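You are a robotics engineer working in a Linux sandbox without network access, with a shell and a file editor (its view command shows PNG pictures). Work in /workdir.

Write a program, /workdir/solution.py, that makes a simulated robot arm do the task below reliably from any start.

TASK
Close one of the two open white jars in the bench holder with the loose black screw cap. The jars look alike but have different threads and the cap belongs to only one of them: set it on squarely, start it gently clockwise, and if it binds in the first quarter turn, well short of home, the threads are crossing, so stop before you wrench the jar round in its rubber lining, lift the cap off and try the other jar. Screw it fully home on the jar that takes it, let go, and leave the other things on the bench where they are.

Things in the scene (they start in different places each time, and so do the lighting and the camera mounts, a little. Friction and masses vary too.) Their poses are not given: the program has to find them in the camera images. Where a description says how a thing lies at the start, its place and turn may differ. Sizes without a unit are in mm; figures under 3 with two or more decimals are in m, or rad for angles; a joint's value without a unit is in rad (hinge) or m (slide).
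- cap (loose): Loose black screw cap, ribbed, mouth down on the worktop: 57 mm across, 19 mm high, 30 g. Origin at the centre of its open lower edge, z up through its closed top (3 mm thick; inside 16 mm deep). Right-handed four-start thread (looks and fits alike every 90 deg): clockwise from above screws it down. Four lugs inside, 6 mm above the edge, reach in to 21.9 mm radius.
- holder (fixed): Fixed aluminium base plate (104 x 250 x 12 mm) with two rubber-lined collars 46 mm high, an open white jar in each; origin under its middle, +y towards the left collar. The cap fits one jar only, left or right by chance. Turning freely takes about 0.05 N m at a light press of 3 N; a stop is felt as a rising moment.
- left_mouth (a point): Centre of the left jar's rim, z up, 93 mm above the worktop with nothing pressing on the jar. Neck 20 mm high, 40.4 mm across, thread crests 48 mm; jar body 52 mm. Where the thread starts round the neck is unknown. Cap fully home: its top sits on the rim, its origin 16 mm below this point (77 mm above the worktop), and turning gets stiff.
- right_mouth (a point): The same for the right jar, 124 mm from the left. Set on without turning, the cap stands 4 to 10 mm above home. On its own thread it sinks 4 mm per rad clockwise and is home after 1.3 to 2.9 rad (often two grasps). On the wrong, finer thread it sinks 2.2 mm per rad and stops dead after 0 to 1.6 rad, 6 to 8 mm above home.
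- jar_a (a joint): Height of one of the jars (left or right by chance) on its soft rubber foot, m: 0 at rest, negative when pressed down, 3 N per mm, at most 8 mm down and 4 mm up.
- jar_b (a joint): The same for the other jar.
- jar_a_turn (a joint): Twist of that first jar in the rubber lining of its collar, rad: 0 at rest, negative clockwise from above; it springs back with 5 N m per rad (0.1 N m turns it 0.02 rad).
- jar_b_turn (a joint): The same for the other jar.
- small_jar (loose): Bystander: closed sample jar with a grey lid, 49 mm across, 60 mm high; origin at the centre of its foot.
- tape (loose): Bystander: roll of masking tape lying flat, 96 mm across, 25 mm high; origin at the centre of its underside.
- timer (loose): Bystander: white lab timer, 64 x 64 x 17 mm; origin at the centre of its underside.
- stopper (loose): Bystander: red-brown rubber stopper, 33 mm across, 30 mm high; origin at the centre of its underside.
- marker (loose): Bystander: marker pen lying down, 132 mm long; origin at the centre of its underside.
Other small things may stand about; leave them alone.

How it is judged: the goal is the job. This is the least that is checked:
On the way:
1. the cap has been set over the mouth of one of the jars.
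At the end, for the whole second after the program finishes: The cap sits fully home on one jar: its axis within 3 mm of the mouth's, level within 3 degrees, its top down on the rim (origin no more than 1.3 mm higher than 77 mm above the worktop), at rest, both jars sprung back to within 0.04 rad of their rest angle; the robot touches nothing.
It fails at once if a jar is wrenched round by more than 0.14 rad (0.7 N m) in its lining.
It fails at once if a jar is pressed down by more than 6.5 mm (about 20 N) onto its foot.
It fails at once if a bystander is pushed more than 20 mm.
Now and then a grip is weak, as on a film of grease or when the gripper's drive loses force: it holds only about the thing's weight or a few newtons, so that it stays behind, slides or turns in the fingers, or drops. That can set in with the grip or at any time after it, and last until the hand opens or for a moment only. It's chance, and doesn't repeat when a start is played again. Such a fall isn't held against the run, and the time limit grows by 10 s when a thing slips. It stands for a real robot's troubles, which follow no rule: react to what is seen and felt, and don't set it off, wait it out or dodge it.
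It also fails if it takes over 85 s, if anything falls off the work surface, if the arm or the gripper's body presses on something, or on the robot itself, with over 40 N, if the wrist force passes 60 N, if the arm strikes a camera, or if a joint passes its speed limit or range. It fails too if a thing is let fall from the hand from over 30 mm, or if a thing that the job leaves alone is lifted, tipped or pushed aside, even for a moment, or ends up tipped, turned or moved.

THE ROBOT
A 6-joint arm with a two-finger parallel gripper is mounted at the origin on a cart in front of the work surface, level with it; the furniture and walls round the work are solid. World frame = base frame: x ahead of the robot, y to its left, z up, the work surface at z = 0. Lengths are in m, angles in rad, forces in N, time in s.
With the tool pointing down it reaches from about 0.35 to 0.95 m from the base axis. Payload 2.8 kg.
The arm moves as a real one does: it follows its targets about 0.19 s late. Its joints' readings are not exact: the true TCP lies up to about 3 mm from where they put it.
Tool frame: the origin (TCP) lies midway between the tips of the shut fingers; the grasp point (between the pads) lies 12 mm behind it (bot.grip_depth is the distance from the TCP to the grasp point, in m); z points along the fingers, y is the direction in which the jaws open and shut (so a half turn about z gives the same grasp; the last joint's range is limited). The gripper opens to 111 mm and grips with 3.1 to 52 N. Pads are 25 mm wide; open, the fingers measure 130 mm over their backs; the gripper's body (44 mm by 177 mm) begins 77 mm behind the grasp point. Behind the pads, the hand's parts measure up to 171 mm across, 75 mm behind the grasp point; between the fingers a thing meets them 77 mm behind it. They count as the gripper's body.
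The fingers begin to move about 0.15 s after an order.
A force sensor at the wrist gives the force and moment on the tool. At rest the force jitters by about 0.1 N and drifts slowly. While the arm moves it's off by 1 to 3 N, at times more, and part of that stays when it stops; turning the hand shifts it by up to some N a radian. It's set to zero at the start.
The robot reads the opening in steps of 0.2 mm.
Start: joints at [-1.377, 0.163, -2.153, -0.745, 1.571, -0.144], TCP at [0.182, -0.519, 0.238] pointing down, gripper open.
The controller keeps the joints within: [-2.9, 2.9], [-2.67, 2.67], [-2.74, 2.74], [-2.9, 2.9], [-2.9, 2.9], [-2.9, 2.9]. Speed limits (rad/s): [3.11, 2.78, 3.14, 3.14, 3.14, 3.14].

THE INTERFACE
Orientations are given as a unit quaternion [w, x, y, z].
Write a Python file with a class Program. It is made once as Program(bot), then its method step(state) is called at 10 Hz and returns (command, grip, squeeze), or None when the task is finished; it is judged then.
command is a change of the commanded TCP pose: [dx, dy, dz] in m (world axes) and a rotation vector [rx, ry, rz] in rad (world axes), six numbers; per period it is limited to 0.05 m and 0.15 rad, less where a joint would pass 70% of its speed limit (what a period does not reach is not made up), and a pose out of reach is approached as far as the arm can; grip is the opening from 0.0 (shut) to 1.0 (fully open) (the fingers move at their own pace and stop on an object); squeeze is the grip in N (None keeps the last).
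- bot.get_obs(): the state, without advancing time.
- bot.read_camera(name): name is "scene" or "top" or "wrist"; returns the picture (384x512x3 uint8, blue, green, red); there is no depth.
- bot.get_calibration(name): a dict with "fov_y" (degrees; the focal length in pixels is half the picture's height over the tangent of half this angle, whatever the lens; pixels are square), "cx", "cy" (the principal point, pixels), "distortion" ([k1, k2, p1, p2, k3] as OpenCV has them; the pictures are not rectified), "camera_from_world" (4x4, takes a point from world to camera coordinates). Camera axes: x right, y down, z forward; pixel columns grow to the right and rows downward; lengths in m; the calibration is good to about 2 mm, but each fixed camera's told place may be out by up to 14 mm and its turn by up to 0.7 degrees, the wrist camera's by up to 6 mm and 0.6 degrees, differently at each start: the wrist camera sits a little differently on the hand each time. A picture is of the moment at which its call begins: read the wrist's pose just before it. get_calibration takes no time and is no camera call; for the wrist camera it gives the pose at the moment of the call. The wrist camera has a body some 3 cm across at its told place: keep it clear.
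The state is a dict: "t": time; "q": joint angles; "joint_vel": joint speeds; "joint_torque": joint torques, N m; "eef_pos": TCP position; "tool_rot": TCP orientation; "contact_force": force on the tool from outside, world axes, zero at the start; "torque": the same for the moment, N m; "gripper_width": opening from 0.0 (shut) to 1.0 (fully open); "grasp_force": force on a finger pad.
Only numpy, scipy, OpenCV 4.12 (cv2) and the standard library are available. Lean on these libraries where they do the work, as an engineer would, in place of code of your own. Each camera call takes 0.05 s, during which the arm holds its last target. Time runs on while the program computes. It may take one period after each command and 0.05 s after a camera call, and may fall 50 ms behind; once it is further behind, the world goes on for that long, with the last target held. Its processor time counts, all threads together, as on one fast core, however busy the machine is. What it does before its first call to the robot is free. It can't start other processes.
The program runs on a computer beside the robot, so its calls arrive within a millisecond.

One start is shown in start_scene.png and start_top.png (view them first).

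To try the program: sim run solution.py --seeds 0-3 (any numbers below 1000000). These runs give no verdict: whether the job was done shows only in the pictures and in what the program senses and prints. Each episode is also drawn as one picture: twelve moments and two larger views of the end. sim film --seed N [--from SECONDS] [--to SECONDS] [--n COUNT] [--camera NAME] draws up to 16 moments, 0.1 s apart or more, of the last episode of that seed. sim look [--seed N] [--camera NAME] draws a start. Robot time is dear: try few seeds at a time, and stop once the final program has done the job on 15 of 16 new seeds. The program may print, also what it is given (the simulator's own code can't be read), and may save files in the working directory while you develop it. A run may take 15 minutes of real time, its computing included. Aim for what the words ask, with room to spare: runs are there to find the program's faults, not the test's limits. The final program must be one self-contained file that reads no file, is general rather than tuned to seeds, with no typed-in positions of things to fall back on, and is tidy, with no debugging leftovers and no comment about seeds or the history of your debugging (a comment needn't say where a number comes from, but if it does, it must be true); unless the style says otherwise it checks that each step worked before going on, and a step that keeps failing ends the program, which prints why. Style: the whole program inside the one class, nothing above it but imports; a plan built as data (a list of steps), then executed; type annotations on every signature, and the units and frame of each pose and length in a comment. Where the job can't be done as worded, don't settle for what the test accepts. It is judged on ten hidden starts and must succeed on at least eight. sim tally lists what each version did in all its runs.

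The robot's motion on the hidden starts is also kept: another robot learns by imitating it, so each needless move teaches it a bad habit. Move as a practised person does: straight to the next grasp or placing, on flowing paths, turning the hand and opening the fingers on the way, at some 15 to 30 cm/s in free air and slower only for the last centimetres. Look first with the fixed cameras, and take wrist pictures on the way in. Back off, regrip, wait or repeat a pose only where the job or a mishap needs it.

View /workdir/start_scene.png

View /workdir/start_top.png

```bash
cd /workdir; ls -la; sim --help; sim run --help; sim look --help; sim film --help; nproc; python3 -V
```

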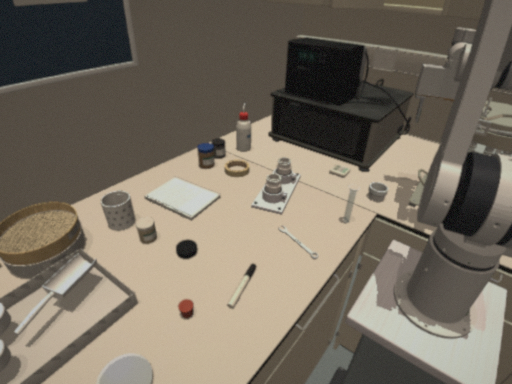

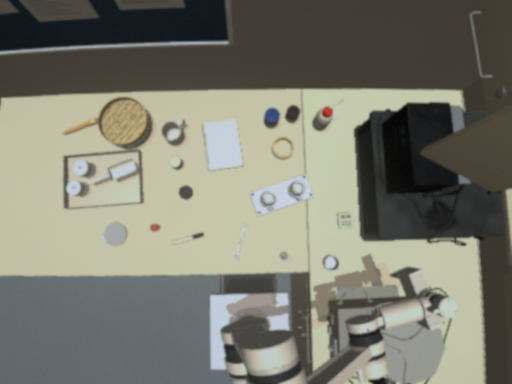

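```text
total 520
drwxr-xr-x  3 agent agent   4096 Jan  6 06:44 .
drwxr-xr-x 23 root  root    4096 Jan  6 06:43 ..
drwxr-xr-x  2 agent agent   4096 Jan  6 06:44 pics
-rw-r--r--  1 agent agent 307370 Jan  1  1970 start_scene.png
-rw-r--r--  1 agent agent 207780 Jan  1  1970 start_top.png
usage: sim [-h] {run,look,film,tally} ...

positional arguments:
  {run,look,film,tally}

options:
  -h, --help            show this help message and exit
usage: sim run [-h] [--seeds SEEDS] [--film] program

positional arguments:
  program

options:
  -h, --help     show this help message and exit
  --seeds SEEDS
  --film
usage: sim look [-h] [--seed SEED] [--camera CAMERA]

options:
  -h, --help       show this help message and exit
  --seed SEED
  --camera CAMERA
usage: sim film [-h] [--seed SEED] [--from START] [--to STOP] [--n N]
                [--camera CAMERA]

options:
  -h, --help       show this help message and exit
  --seed SEED
  --from START
  --to STOP
  --n N
  --camera CAMERA
4
Python 3.13.15
```

```bash
cd /workdir; ls pics; for s in 1 2; do sim look --seed $s; done; sim look --seed 1 --camera wrist; sim look --seed 1 --camera top; ls pics; sim tally
```

```text
picture: /workdir/pics/look_1.png
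picture: /workdir/pics/look_2.png
picture: /workdir/pics/look_3.png
picture: /workdir/pics/look_4.png
look_1.png
look_2.png
look_3.png
look_4.png
no runs yet
```

View /workdir/pics/look_1.png

View /workdir/pics/look_2.png

View /workdir/pics/look_3.png

View /workdir/pics/look_4.png

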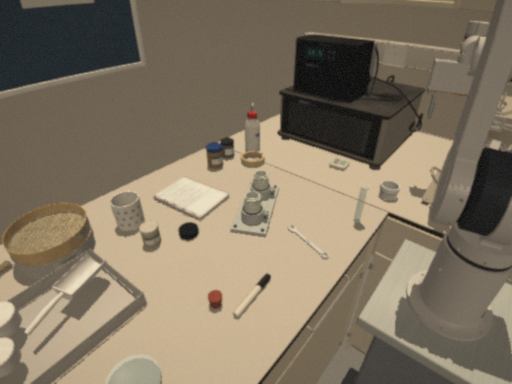

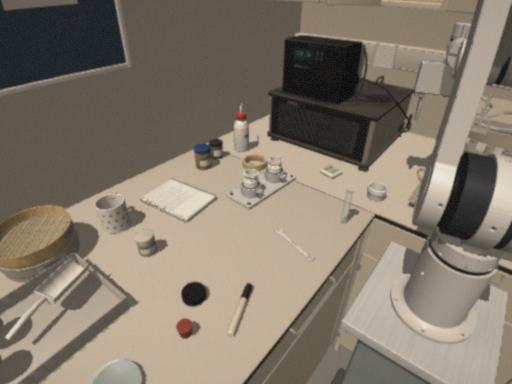

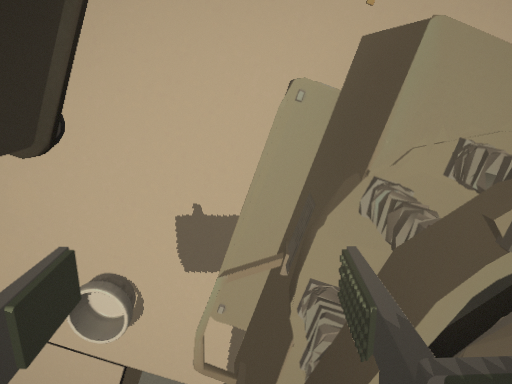

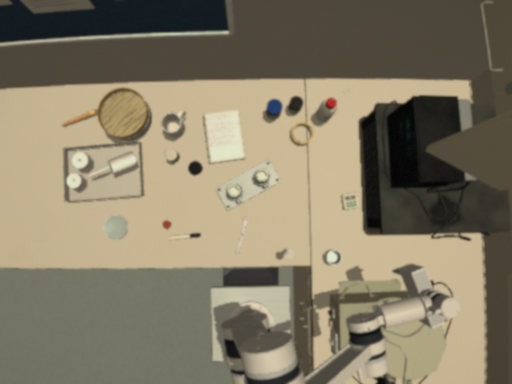

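```bash
cd /workdir; mkdir -p d; cat > dump.py <<'E'
import numpy as np, cv2, pickle, time, os
class Program:
    def __init__(s, bot):
        s.bot=bot
    def step(s, st):
        b=s.bot
        out={'st':st}
        for n in ('scene','top','wrist'):
            out[n]=(b.read_camera(n), b.get_calibration(n))
        out['top2']=b.read_camera('top')
        k=len(os.listdir('/workdir/d'))
        pickle.dump(out,open('/workdir/d/s_%d.pkl'%time.time_ns(),'wb'))
        np.set_printoptions(precision=4,suppress=True)
        if k<1:
            print(st, b.grip_depth, [a for a in dir(b) if a[0]!='_'])
            for n in ('scene','top','wrist'): print(n,out[n][1])
        return None
E
time sim run dump.py --seeds 0-11; ls d pics
```

```text
seed 0: ran (1.5 s)
  peaks (forces smoothed over 0.04 s; joint_speed as a share of its limit): {'wrist_N': 0.02, 'joint_speed': 0.0}
seed 1: ran (1.5 s)
  peaks (forces smoothed over 0.04 s; joint_speed as a share of its limit): {'wrist_N': 0.02, 'joint_speed': 0.0}
seed 2: ran (1.5 s)
  peaks (forces smoothed over 0.04 s; joint_speed as a share of its limit): {'wrist_N': 0.02, 'joint_speed': 0.0}
  printed:
    {'t': 0.0, 'q': array([-1.3773,  0.1631, -2.1538, -0.7445,  1.5708, -0.1444]), 'joint_vel': array([-0.0009, -0.0014,  0.0015,  0.0018,  0.0022, -0.0023]), 'joint_torque': array([  0.0026, -30.2888,  22.3669,  -4.3665,   0.0039,  -0.0029]), 'eef_pos': array([ 0.1822, -0.5185,  0.2378]), 'tool_rot': array([-0.0005,  0.8159, -0.5782, -0.0006]), 'contact_force': array([0., 0., 0.]), 'torque': array([-0.0002,  0.002 ,  0.0015]), 'grasp_force': 0.0, 'gripper_width': 0.9998377793799567} 0.0115 ['PlanningError', 'get_calibration', 'get_obs', 'grip_depth', 'read_camera']
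    scene {'fov_y': 64.53053557244228, 'cx': 255.6561184952766, 'cy': 187.5883711890133, 'distortion': array([-0.0669,  0.    ,  0.    ,  0.    ,  0.    ]), 'camera_from_world': array([[-0.7765, -0.6301, -0.0024,  0.4038],
           [-0.3533,  0.4385, -0.8264,  0.2529],
           [ 0.5218, -0.6408, -0.5631,  0.673 ],
           [ 0.    ,  0.    ,  0.    ,  1.    ]])}
    top {'fov_y': 59.15452528556449, 'cx': 253.26892557275892, 'cy': 191.54380971920403, 'distortion': array([-0.0848,  0.    ,  0.    ,  0.    ,  0.    ]), 'camera_from_world': array([[-0.0306, -0.9995, -0.0079,  0.0111],
           [-0.9943,  0.0312, -0.1018,  0.555 ],
           [ 0.102 ,  0.0048, -0.9948,  1.3713],
           [ 0.    ,  0.    ,  0.    ,  1.    ]])}
    wrist {'fov_y': 49.1488565756685, 'cx': 259.43069113359365, 'cy': 195.90705122471593, 'distortion': array([-0.0612,  0.    ,  0.    ,  0.    ,  0.    ]), 'camera_from_world': array([[-0.9435, -0.3315,  0.0008, -0.0188],
           [-0.3182,  0.9062,  0.2785,  0.4929],
           [-0.0931,  0.2625, -0.9604,  0.5597],
           [ 0.    ,  0.    ,  0.    ,  1.    ]])}
seed 3: ran (1.5 s)
  peaks (forces smoothed over 0.04 s; joint_speed as a share of its limit): {'wrist_N': 0.02, 'joint_speed': 0.0}
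seed 4: ran (1.5 s)
  peaks (forces smoothed over 0.04 s; joint_speed as a share of its limit): {'wrist_N': 0.02, 'joint_speed': 0.0}
seed 5: ran (1.5 s)
  peaks (forces smoothed over 0.04 s; joint_speed as a share of its limit): {'wrist_N': 0.02, 'joint_speed': 0.0}
seed 6: ran (1.5 s)
  peaks (forces smoothed over 0.04 s; joint_speed as a share of its limit): {'wrist_N': 0.02, 'joint_speed': 0.0}
seed 7: ran (1.5 s)
  peaks (forces smoothed over 0.04 s; joint_speed as a share of its limit): {'wrist_N': 0.02, 'joint_speed': 0.0}
seed 8: ran (1.5 s)
  peaks (forces smoothed over 0.04 s; joint_speed as a share of its limit): {'wrist_N': 0.02, 'joint_speed': 0.0}
seed 9: ran (1.5 s)
  peaks (forces smoothed over 0.04 s; joint_speed as a share of its limit): {'wrist_N': 0.02, 'joint_speed': 0.0}
seed 10: ran (1.5 s)
  peaks (forces smoothed over 0.04 s; joint_speed as a share of its limit): {'wrist_N': 0.02, 'joint_speed': 0.0}
seed 11: ran (1.5 s)
  peaks (forces smoothed over 0.04 s; joint_speed as a share of its limit): {'wrist_N': 0.02, 'joint_speed': 0.0}
12 run
d:
s_1799217897528208683.pkl
s_1799217897802430369.pkl
s_1799217900818886367.pkl
s_1799217901323330683.pkl
s_1799217909421896844.pkl
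s_1799217910552482354.pkl
s_1799217910766543414.pkl
s_1799217912508184655.pkl
s_1799217918556138278.pkl
s_1799217918606064437.pkl
s_1799217919750603442.pkl
s_1799217920594523079.pkl

pics:
look_1.png
look_2.png
look_3.png
look_4.png

real	0m30.076s
user	0m0.029s
sys	0m0.016s
```

```bash
cd /workdir; cat > util.py <<'E'
import numpy as np, cv2, pickle, glob
from scipy.spatial.transform import Rotation as R
np.set_printoptions(precision=4,suppress=True,linewidth=160)
def K(c):
    f=192/np.tan(np.radians(c['fov_y'])/2)
    return np.array([[f,0,c['cx']],[0,f,c['cy']],[0,0,1]])
def proj(c,P):
    T=np.array(c['camera_from_world']); p=P.reshape(-1,3)@T[:3,:3].T+T[:3,3]
    x=p[:,:2]/p[:,2:]; r=(x*x).sum(1,keepdims=True); x=x*(1+c['distortion'][0]*r)
    k=K(c); return (x*k[0,0]+k[:2,2]).reshape(P.shape[:-1]+(2,))
def ortho(im,c,z,x0,x1,y0,y1,res):
    X,Y=np.meshgrid(np.arange(x1,x0,-res),np.arange(y1,y0,-res),indexing='ij')
    uv=proj(c,np.stack([X,Y,X*0+z],-1)).astype(np.float32)
    return cv2.remap(im,uv[...,0],uv[...,1],cv2.INTER_CUBIC)
E
cat > v.py <<'E'
from util import *
L=[pickle.load(open(f,'rb')) for f in sorted(glob.glob('d/s_*'))]
ims=[ortho(*d['top'],0,0.25,0.95,-0.45,0.5,0.002) for d in L]
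cv2.imwrite('o.png',np.vstack([np.hstack(ims[i:i+3]) for i in (0,3,6,9)]))
for d in L:
    st=d['st'];q=st['tool_rot'];Rt=R.from_quat([*q[1:],q[0]]).as_matrix()
    T=np.linalg.inv(d['wrist'][1]['camera_from_world'])
    print(Rt.T@(T[:3,3]-st['eef_pos']), R.from_matrix(Rt.T@T[:3,:3]).as_rotvec(), d['wrist'][1]['fov_y'],np.linalg.inv(d['top'][1]['camera_from_world'])[:3,3],np.linalg.inv(d['scene'][1]['camera_from_world'])[:3,3], (d['top'][0].astype(float)-d['top2']).std())
print(Rt, Rt.T@T[:3,:3])
E
python3 v.py
```

View /workdir/o.png

```text
[ 0.0795  0.0185 -0.1626] [-0.2211 -0.2195  1.5596] 49.1488565756685 [ 0.4123 -0.0128  1.4207] [0.0518 0.5748 0.5889] 0.843363388243485
[ 0.0795  0.0185 -0.1626] [-0.2212 -0.2195  1.5596] 49.1488565756685 [ 0.4191 -0.0015  1.3829] [0.0786 0.5894 0.5833] 0.8597180879106523
[ 0.0795  0.0184 -0.1626] [-0.2212 -0.2195  1.5596] 49.1488565756685 [0.4292 0.0062 1.3938] [0.059  0.5687 0.5883] 0.8262920344864079
[ 0.0795  0.0185 -0.1626] [-0.2212 -0.2194  1.5596] 49.1488565756685 [ 0.4267 -0.0128  1.414 ] [0.0639 0.5883 0.5938] 0.8349985508715542
[ 0.0795  0.0185 -0.1626] [-0.2212 -0.2195  1.5596] 49.1488565756685 [ 0.3998 -0.0057  1.4084] [0.0697 0.6014 0.5862] 0.8853334116595183
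[ 0.0795  0.0184 -0.1626] [-0.2211 -0.2195  1.5595] 49.1488565756685 [ 0.4041 -0.0224  1.415 ] [0.0786 0.6033 0.6125] 0.8646430723170647
[ 0.0795  0.0185 -0.1626] [-0.2211 -0.2194  1.5596] 49.1488565756685 [ 0.4229 -0.0044  1.376 ] [0.0695 0.5967 0.6121] 0.8587009435523868
[ 0.0795  0.0185 -0.1626] [-0.2212 -0.2195  1.5596] 49.1488565756685 [0.4184 0.0032 1.3817] [0.0429 0.582  0.5802] 0.9154095258451954
[ 0.0795  0.0185 -0.1626] [-0.2211 -0.2194  1.5596] 49.1488565756685 [ 0.3985 -0.0031  1.4081] [0.0487 0.5929 0.6031] 0.8563493712499913
[ 0.0795  0.0185 -0.1625] [-0.2211 -0.2195  1.5596] 49.1488565756685 [ 0.4025 -0.006   1.4107] [0.0506 0.6052 0.585 ] 0.875833429639653
[ 0.0795  0.0185 -0.1626] [-0.2211 -0.2194  1.5596] 49.1488565756685 [ 0.413  -0.0142  1.4149] [0.0457 0.5971 0.585 ] 0.8024299793311922
[ 0.0795  0.0185 -0.1626] [-0.2212 -0.2195  1.5596] 49.1488565756685 [ 0.3964 -0.0073  1.3841] [0.0448 0.5946 0.6031] 0.8531407402567596
[[ 0.3314 -0.9435 -0.0003]
 [-0.9435 -0.3314  0.0016]
 [-0.0016 -0.0003 -1.    ]] [[ 0.0001 -0.9609 -0.277 ]
 [ 1.     -0.0002  0.0011]
 [-0.0011 -0.277   0.9609]]
```

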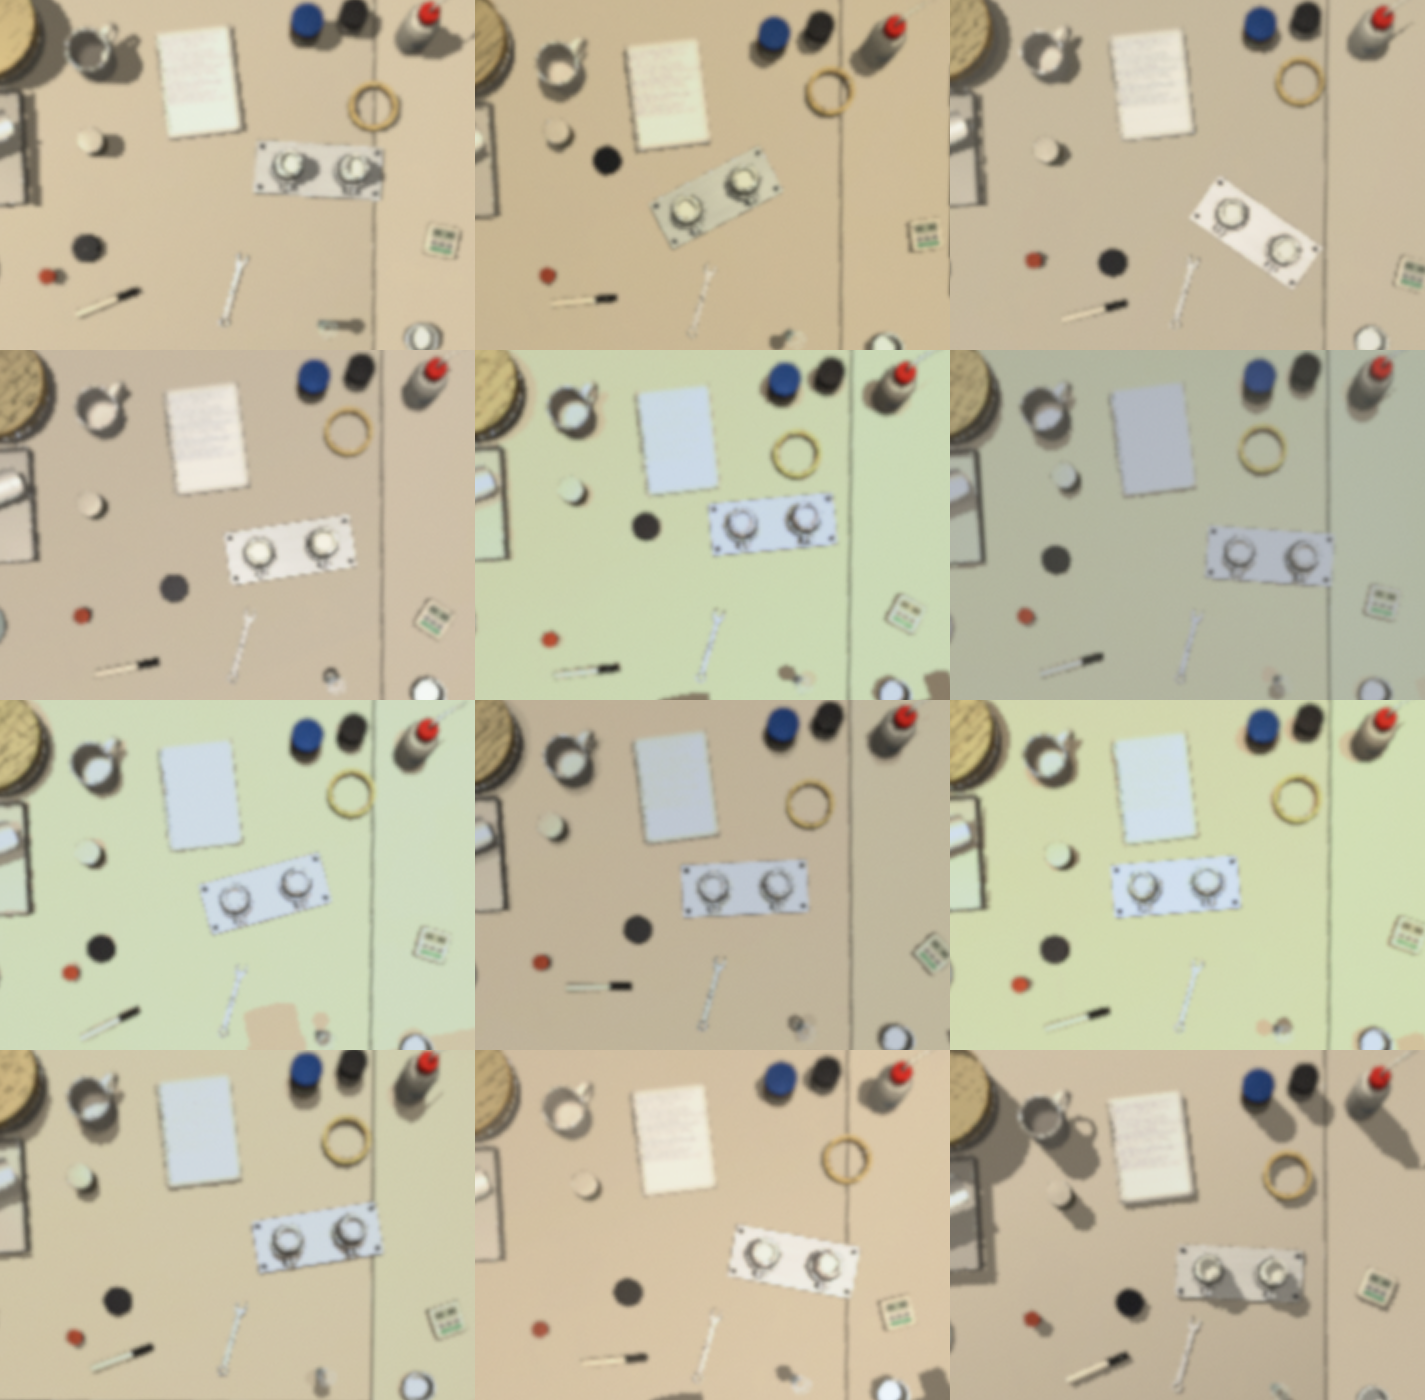

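```bash
cd /workdir; cat > coarse.py <<'E'
from util import *
import time
RES=0.003
def plan(im,c,z):
    xs=np.arange(0.25,0.96,RES); ys=np.arange(-0.55,0.55,RES)
    X,Y=np.meshgrid(xs,ys,indexing='ij')
    uv=proj(c,np.stack([X,Y,X*0+z],-1)).astype(np.float32)
    g=np.log(im.max(2).astype(np.float32)+8)
    return cv2.remap(g,uv[...,0],uv[...,1],cv2.INTER_LINEAR,borderMode=cv2.BORDER_REPLICATE),xs,ys
def disc(r0,r1):
    n=int(r1/RES)+1; a=np.arange(-n,n+1)*RES; d=np.hypot(*np.meshgrid(a,a))
    return ((d>=r0)&(d<=r1)).astype(np.uint8)
def mean(g,k): return cv2.filter2D(g,-1,k.astype(np.float32)/k.sum())
def caps(im,c):
    g,xs,ys=plan(im,c,0.012)
    s=mean(g,disc(0.034,0.043))-0.5*(mean(g,disc(0,0.027))+cv2.dilate(g,disc(0,0.021)))
    return s,xs,ys
def holder(im,c):
    g,xs,ys=plan(im,c,0.013)
    b=cv2.morphologyEx(g,cv2.MORPH_BLACKHAT,disc(0,0.0095))
    b=np.sqrt(np.clip(mean(g,disc(0.008,0.012))-g,0,0.3))
    b=cv2.GaussianBlur(b,(0,0),0.7)
    best=[]
    P=50;bp=np.pad(b,P);H,W=b.shape
    for a in np.arange(-np.pi/2,np.pi/2,0.025):
        cs,sn=np.cos(a),np.sin(a); v=[]
        for u,w in ((.040,.113),(-.040,.113),(.040,-.113),(-.040,-.113)):
            i=round((cs*u-sn*w)/RES)+P;j=round((sn*u+cs*w)/RES)+P
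            v.append(bp[i:i+H,j:j+W])
        s=v[0]*v[1]*v[2]*v[3]
        _,m,_,(j,i)=cv2.minMaxLoc(s); best.append((m**.25,xs[i],ys[j],a))
    best.sort(reverse=True)
    sec=[q for q in best if np.hypot(q[1]-best[0][1],q[2]-best[0][2])>0.03][0]
    return np.array(best[0]),np.array(sec)
if __name__=='__main__':
  for f in sorted(glob.glob('d/s_*')):
    d=pickle.load(open(f,'rb'));t=time.time()
    s,xs,ys=caps(*d['top']); s2=cv2.dilate(caps(*d['scene'])[0],disc(0,0.03))
    S=np.minimum(s,s2);o=[]
    for k in range(2):
        _,m,_,(j,i)=cv2.minMaxLoc(S);o+=[s[i,j],s2[i,j],xs[i],ys[j]];cv2.circle(S,(j,i),15,0,-1)
    print(np.round(o,2),*np.round(holder(*d['top']),3),round(time.time()-t,2))
E
python3 coarse.py
```

```text
[ 0.95  1.49  0.45  0.32  0.55  0.52  0.91 -0.21] [ 0.444  0.61  -0.136 -0.071] [ 0.403  0.652  0.494 -1.471] 0.15
[ 1.32  1.35  0.63  0.23  0.46  0.45  0.84 -0.08] [0.438 0.556 0.02  0.479] [ 0.401  0.775 -0.397 -0.571] 0.11
[ 0.88  0.84  0.42  0.17  0.49  0.43  0.82 -0.52] [0.381 0.718 0.413 1.029] [ 0.379  0.484 -0.109 -0.621] 0.1
[ 0.76  1.34  0.48  0.15  0.7   0.66  0.84 -0.55] [0.406 0.718 0.413 1.104] [0.38  0.76  0.431 0.954] 0.12
[ 1.    1.32  0.6   0.16  0.45  0.44  0.78 -0.5 ] [ 0.412  0.601 -0.094  0.104] [ 0.397  0.757 -0.175 -1.271] 0.12
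[ 0.82  1.04  0.53  0.29  0.42  0.39  0.85 -0.55] [ 0.395  0.538 -0.139 -0.071] [0.364 0.751 0.383 0.754] 0.11
[ 1.04  1.03  0.45  0.29  0.45  0.45  0.37 -0.5 ] [ 0.404  0.562 -0.028  0.254] [0.399 0.805 0.413 0.004] 0.12
[ 1.03  0.96  0.49  0.17  0.57  0.5   0.91 -0.21] [0.445 0.721 0.425 1.104] [ 0.419  0.574 -0.04   0.054] 0.11
[ 0.95  0.92  0.45  0.29  0.63  0.44  0.83 -0.55] [0.416 0.727 0.416 1.104] [0.362 0.76  0.377 0.729] 0.11
[ 1.15  1.45  0.45  0.26  0.63  0.6   0.83 -0.51] [ 0.434  0.487  0.386 -0.771] [ 0.411  0.574 -0.133  0.154] 0.11
[ 0.81  0.76  0.47  0.19  0.36  0.35  0.83 -0.52] [ 0.365  0.526 -0.136 -0.196] [ 0.359  0.787 -0.376 -0.146] 0.12
[ 1.25  1.25  0.45  0.14  0.45  0.4   0.81 -0.52] [ 0.445  0.502 -0.076 -0.046] [ 0.363  0.751  0.326 -0.096] 0.12
```

```bash
cd /workdir; cat > v.py <<'E'
from util import *
from coarse import *
L=[pickle.load(open(f,'rb')) for f in sorted(glob.glob('d/s_*'))]
H=[(0.61,-0.136,-.07),(.556,.02,.479),(.484,-.109,-.62),(.55,-.08,.17),(.601,-.094,.1),(.538,-.139,-.07),(.562,-.028,.254),(.574,-.04,.05),(.577,.05,.06),(.574,-.133,.15),(.526,-.136,-.2),(.502,-.076,-.05)]
ims=[ortho(*d['top'],0.012,h[0]-.12,h[0]+.12,h[1]-.16,h[1]+.16,0.0008)[:300,:400] for d,h in zip(L,H)]
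cv2.imwrite('o.png',np.vstack([np.hstack(ims[i:i+3]) for i in (0,3,6,9)]))
E
python3 v.py
```

View /workdir/o.png

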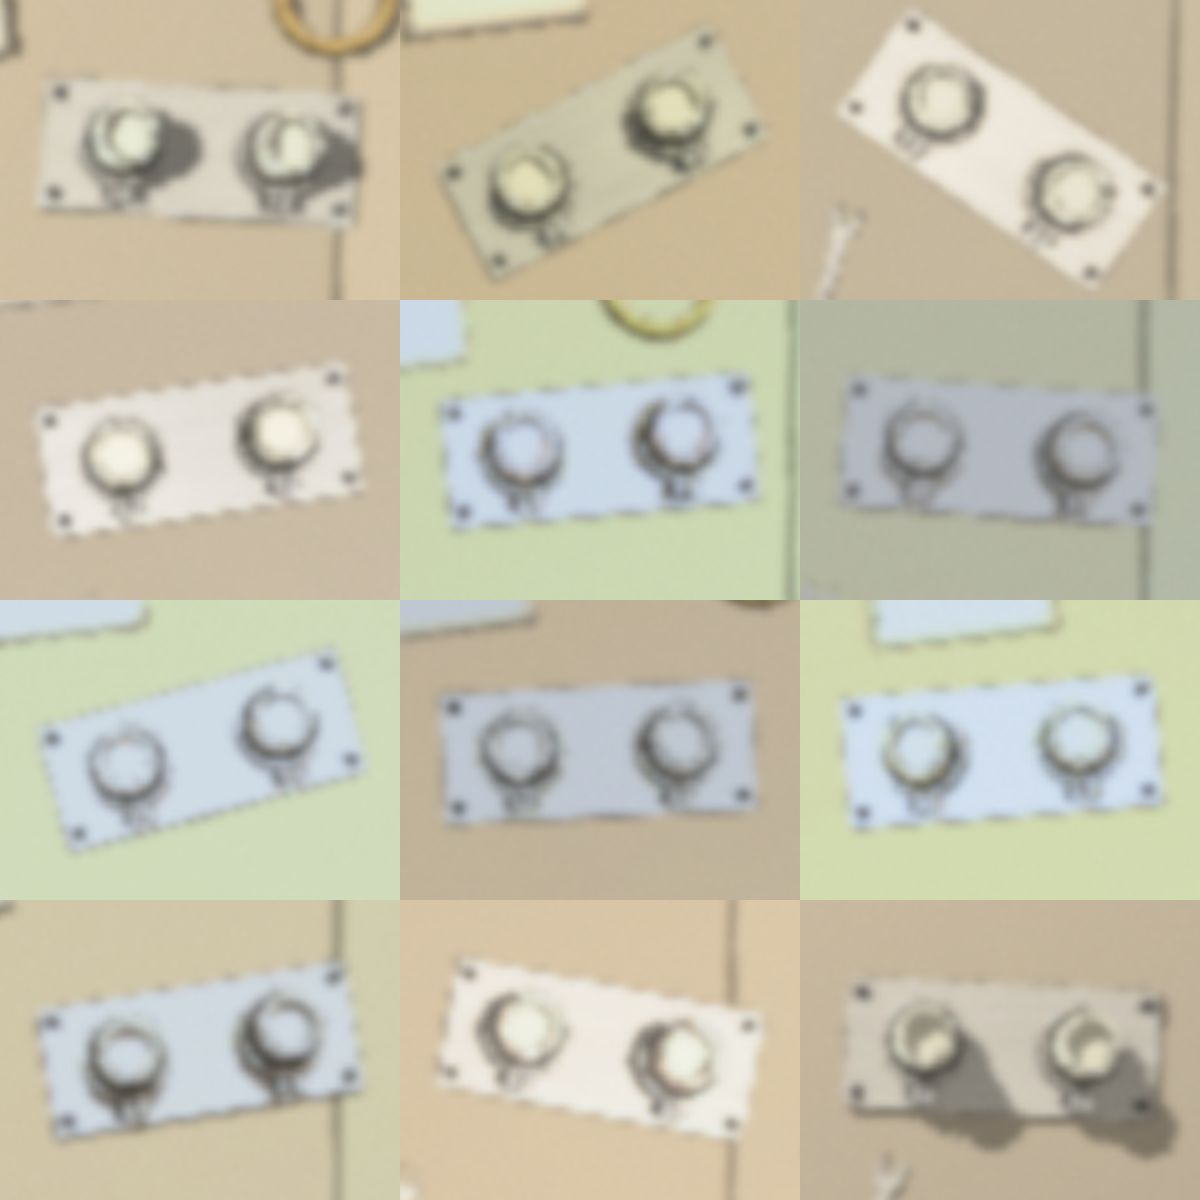

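```bash
cd /workdir; python3 - <<'E'
s=open('coarse.py').read()
a=s.index('def holder');b=s.index('    best.sort')
s=s[:a]+'''def holder(im,c):
    g,xs,ys=plan(im,c,0.013)
    b=np.clip(cv2.erode(g,disc(0.0075,0.0095))*.5+.5*mean(g,disc(0.0075,0.0105))-g,0.01,0.15)
    b=cv2.dilate(b,disc(0,0.0045))
    g,_,_=plan(im,c,0.05)
    r=np.clip(mean(g,disc(0,0.016))-mean(g,disc(0.025,0.033)),0.01,0.25)
    r=cv2.dilate(r,disc(0,0.003))
    b=cv2.GaussianBlur(np.log(b),(0,0),0.8);r=cv2.GaussianBlur(np.log(r),(0,0),0.8)*1.5
    best=[]
    P=50;bp=np.pad(b,P,constant_values=-5);rp=np.pad(r,P,constant_values=-7);H,W=b.shape
    for a in np.arange(-np.pi/2,np.pi/2,0.025):
        cs,sn=np.cos(a),np.sin(a); s=0
        for m,u,w in ((bp,.040,.113),(bp,-.040,.113),(bp,.040,-.113),(bp,-.040,-.113),(rp,0,.062),(rp,0,-.062)):
            i=round((cs*u-sn*w)/RES)+P;j=round((sn*u+cs*w)/RES)+P
            s=s+m[i:i+H,j:j+W]
        _,m,_,(j,i)=cv2.minMaxLoc(s); best.append((np.exp(m/7),xs[i],ys[j],a))
'''+s[b:]
open('coarse.py','w').write(s)
E
python3 coarse.py
```

```text
[ 0.95  1.49  0.45  0.32  0.55  0.52  0.91 -0.21] [ 0.183  0.61  -0.136 -0.071] [0.091 0.787 0.338 0.629] 0.15
[ 1.32  1.35  0.63  0.23  0.46  0.45  0.84 -0.08] [0.182 0.556 0.02  0.479] [0.105 0.724 0.482 1.429] 0.13
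[ 0.88  0.84  0.42  0.17  0.49  0.43  0.82 -0.52] [ 0.167  0.484 -0.109 -0.621] [0.124 0.814 0.419 0.129] 0.12
[ 0.76  1.34  0.48  0.15  0.7   0.66  0.84 -0.55] [ 0.176  0.55  -0.079  0.154] [0.106 0.733 0.452 1.404] 0.12
[ 1.    1.32  0.6   0.16  0.45  0.44  0.78 -0.5 ] [ 0.178  0.601 -0.094  0.079] [0.112 0.805 0.416 0.154] 0.12
[ 0.82  1.04  0.53  0.29  0.42  0.39  0.85 -0.55] [ 0.173  0.538 -0.139 -0.071] [0.092 0.733 0.47  1.504] 0.12
[ 1.04  1.03  0.45  0.29  0.45  0.45  0.37 -0.5 ] [ 0.17   0.562 -0.031  0.254] [0.124 0.73  0.464 1.429] 0.12
[ 1.03  0.96  0.49  0.17  0.57  0.5   0.91 -0.21] [ 0.179  0.574 -0.04   0.054] [0.108 0.79  0.356 0.379] 0.12
[ 0.95  0.92  0.45  0.29  0.63  0.44  0.83 -0.55] [0.163 0.577 0.05  0.079] [0.106 0.793 0.347 0.379] 0.13
[ 1.15  1.45  0.45  0.26  0.63  0.6   0.83 -0.51] [ 0.177  0.574 -0.133  0.154] [ 0.098  0.517 -0.448 -1.571] 0.15
[ 0.81  0.76  0.47  0.19  0.36  0.35  0.83 -0.52] [ 0.17   0.526 -0.136 -0.196] [ 0.084  0.787 -0.376 -0.121] 0.15
[ 1.25  1.25  0.45  0.14  0.45  0.4   0.81 -0.52] [ 0.164  0.502 -0.079 -0.071] [ 0.085  0.607 -0.454 -1.546] 0.15
```

```bash
cd /workdir; mkdir -p e; cat > ex.py <<'E'
import sys; sys.path.insert(0,'/workdir')
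import numpy as np, cv2, pickle, time
from scipy.spatial.transform import Rotation as R
E
python3 - <<'E'
u=open('/workdir/util.py').read(); c=open('/workdir/coarse.py').read().split("if __name__")[0].replace('from util import *','')
open('/workdir/ex.py','w').write(u+c+'''
class Program:
    def __init__(s,bot):
        s.bot=bot; s.g=s.run(); s.log=[]; s.pics=[]; s.grip=1.; s.sq=15; s.tag=''
    def step(s,st):
        s.st=st
        try: p,y=next(s.g)
        except StopIteration:
            pickle.dump((s.log,s.pics,s.info),open('/workdir/e/e_%d.pkl'%time.time_ns(),'wb')); return None
        Rn=R.from_euler('z',y)*R.from_euler('x',np.pi)
        cmd=np.r_[p-s.p,(Rn*s.R.inv()).as_rotvec()]; s.p=p.copy(); s.R=Rn; s.y=y
        s.log.append((s.tag,st,p.copy(),y))
        return cmd,s.grip,s.sq
    def pic(s):
        st=s.bot.get_obs(); c=s.bot.get_calibration('wrist'); s.pics.append((s.tag,st,c,s.bot.read_camera('wrist')))
    def move(s,p,y,T,every=0):
        p0,y0=s.p.copy(),s.y; n=round(T*10); p=np.array(p)
        for k in range(1,n+1):
            u=k/n; u=u*u*(3-2*u)
            if every and k%every==0: s.pic()
            yield p0+(p-p0)*u,y0+(y-y0)*u
    def wait(s,n):
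        for k in range(n): yield s.p,s.y
    def run(s):
        st=s.st; s.p=st['eef_pos'].copy(); q=st['tool_rot']; s.R=R.from_quat([*q[1:],q[0]]); m=s.R.as_matrix(); s.y=np.arctan2(m[1,0],m[0,0])
        top=(s.bot.read_camera('top'),s.bot.get_calibration('top')); sc=(s.bot.read_camera('scene'),s.bot.get_calibration('scene'))
        a,xs,ys=caps(*top); S=np.minimum(a,cv2.dilate(caps(*sc)[0],disc(0,0.03))); _,_,_,(j,i)=cv2.minMaxLoc(S+.1*a); cap=np.array([xs[i],ys[j]])
        h=holder(*top)[0]; s.info=(cap,h,top,sc); print(cap,h)
        s.pic(); s.tag='fly'
        yield from s.move([h[1]-.03,h[2],.24],0.,3.,4)
        yield from s.wait(5); s.pic(); s.tag='tocap'
        yield from s.move([*cap,.10],0.8,2.,4)
        yield from s.wait(5); s.pic()
        s.tag='fing'
        for g in (.75,.52,0):
            s.grip=g; yield from s.wait(10); s.pic()
        s.grip=.8
        yield from s.wait(8)
        s.tag='down'
        yield from s.move([*cap,.006],0.8,1.5,5)
        yield from s.wait(4); s.pic(); s.grip=0; s.tag='close'
        yield from s.wait(12); s.pic(); s.tag='lift'
        yield from s.move([*cap,.17],0.8,1.2)
        J=np.array([h[1]-np.sin(h[3])*.062,h[2]+np.cos(h[3])*.062]); s.tag='tojar'
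        yield from s.move([*J,.17],0.8,1.5,4)
        yield from s.wait(5); s.pic()
        yield from s.move([*J,.125],0.8,.8)
        yield from s.wait(5); s.pic(); s.tag='spin'
        yield from s.move([*J,.125],-2.2,4,10)
        yield from s.wait(5); s.pic()
''')
E
sim run ex.py --seeds 0-1
```

```text
seed 0: ran (25.04 s, 0.09 s of it while the program computed)
  peaks (forces smoothed over 0.04 s; joint_speed as a share of its limit): {'wrist_N': 1.2, 'joint_speed': 0.35}
  printed:
    [0.424 0.173] [ 0.1672  0.484  -0.109  -0.6208]
seed 1: ran (25.04 s, 0.09 s of it while the program computed)
  peaks (forces smoothed over 0.04 s; joint_speed as a share of its limit): {'wrist_N': 40.03, 'joint_speed': 0.35}
  printed:
    [0.628 0.233] [0.1816 0.556  0.02   0.4792]
seed 0 drawn, picture: /workdir/pics/film_14_0.png
seed 1 drawn, picture: /workdir/pics/film_14_1.png
2 run
```

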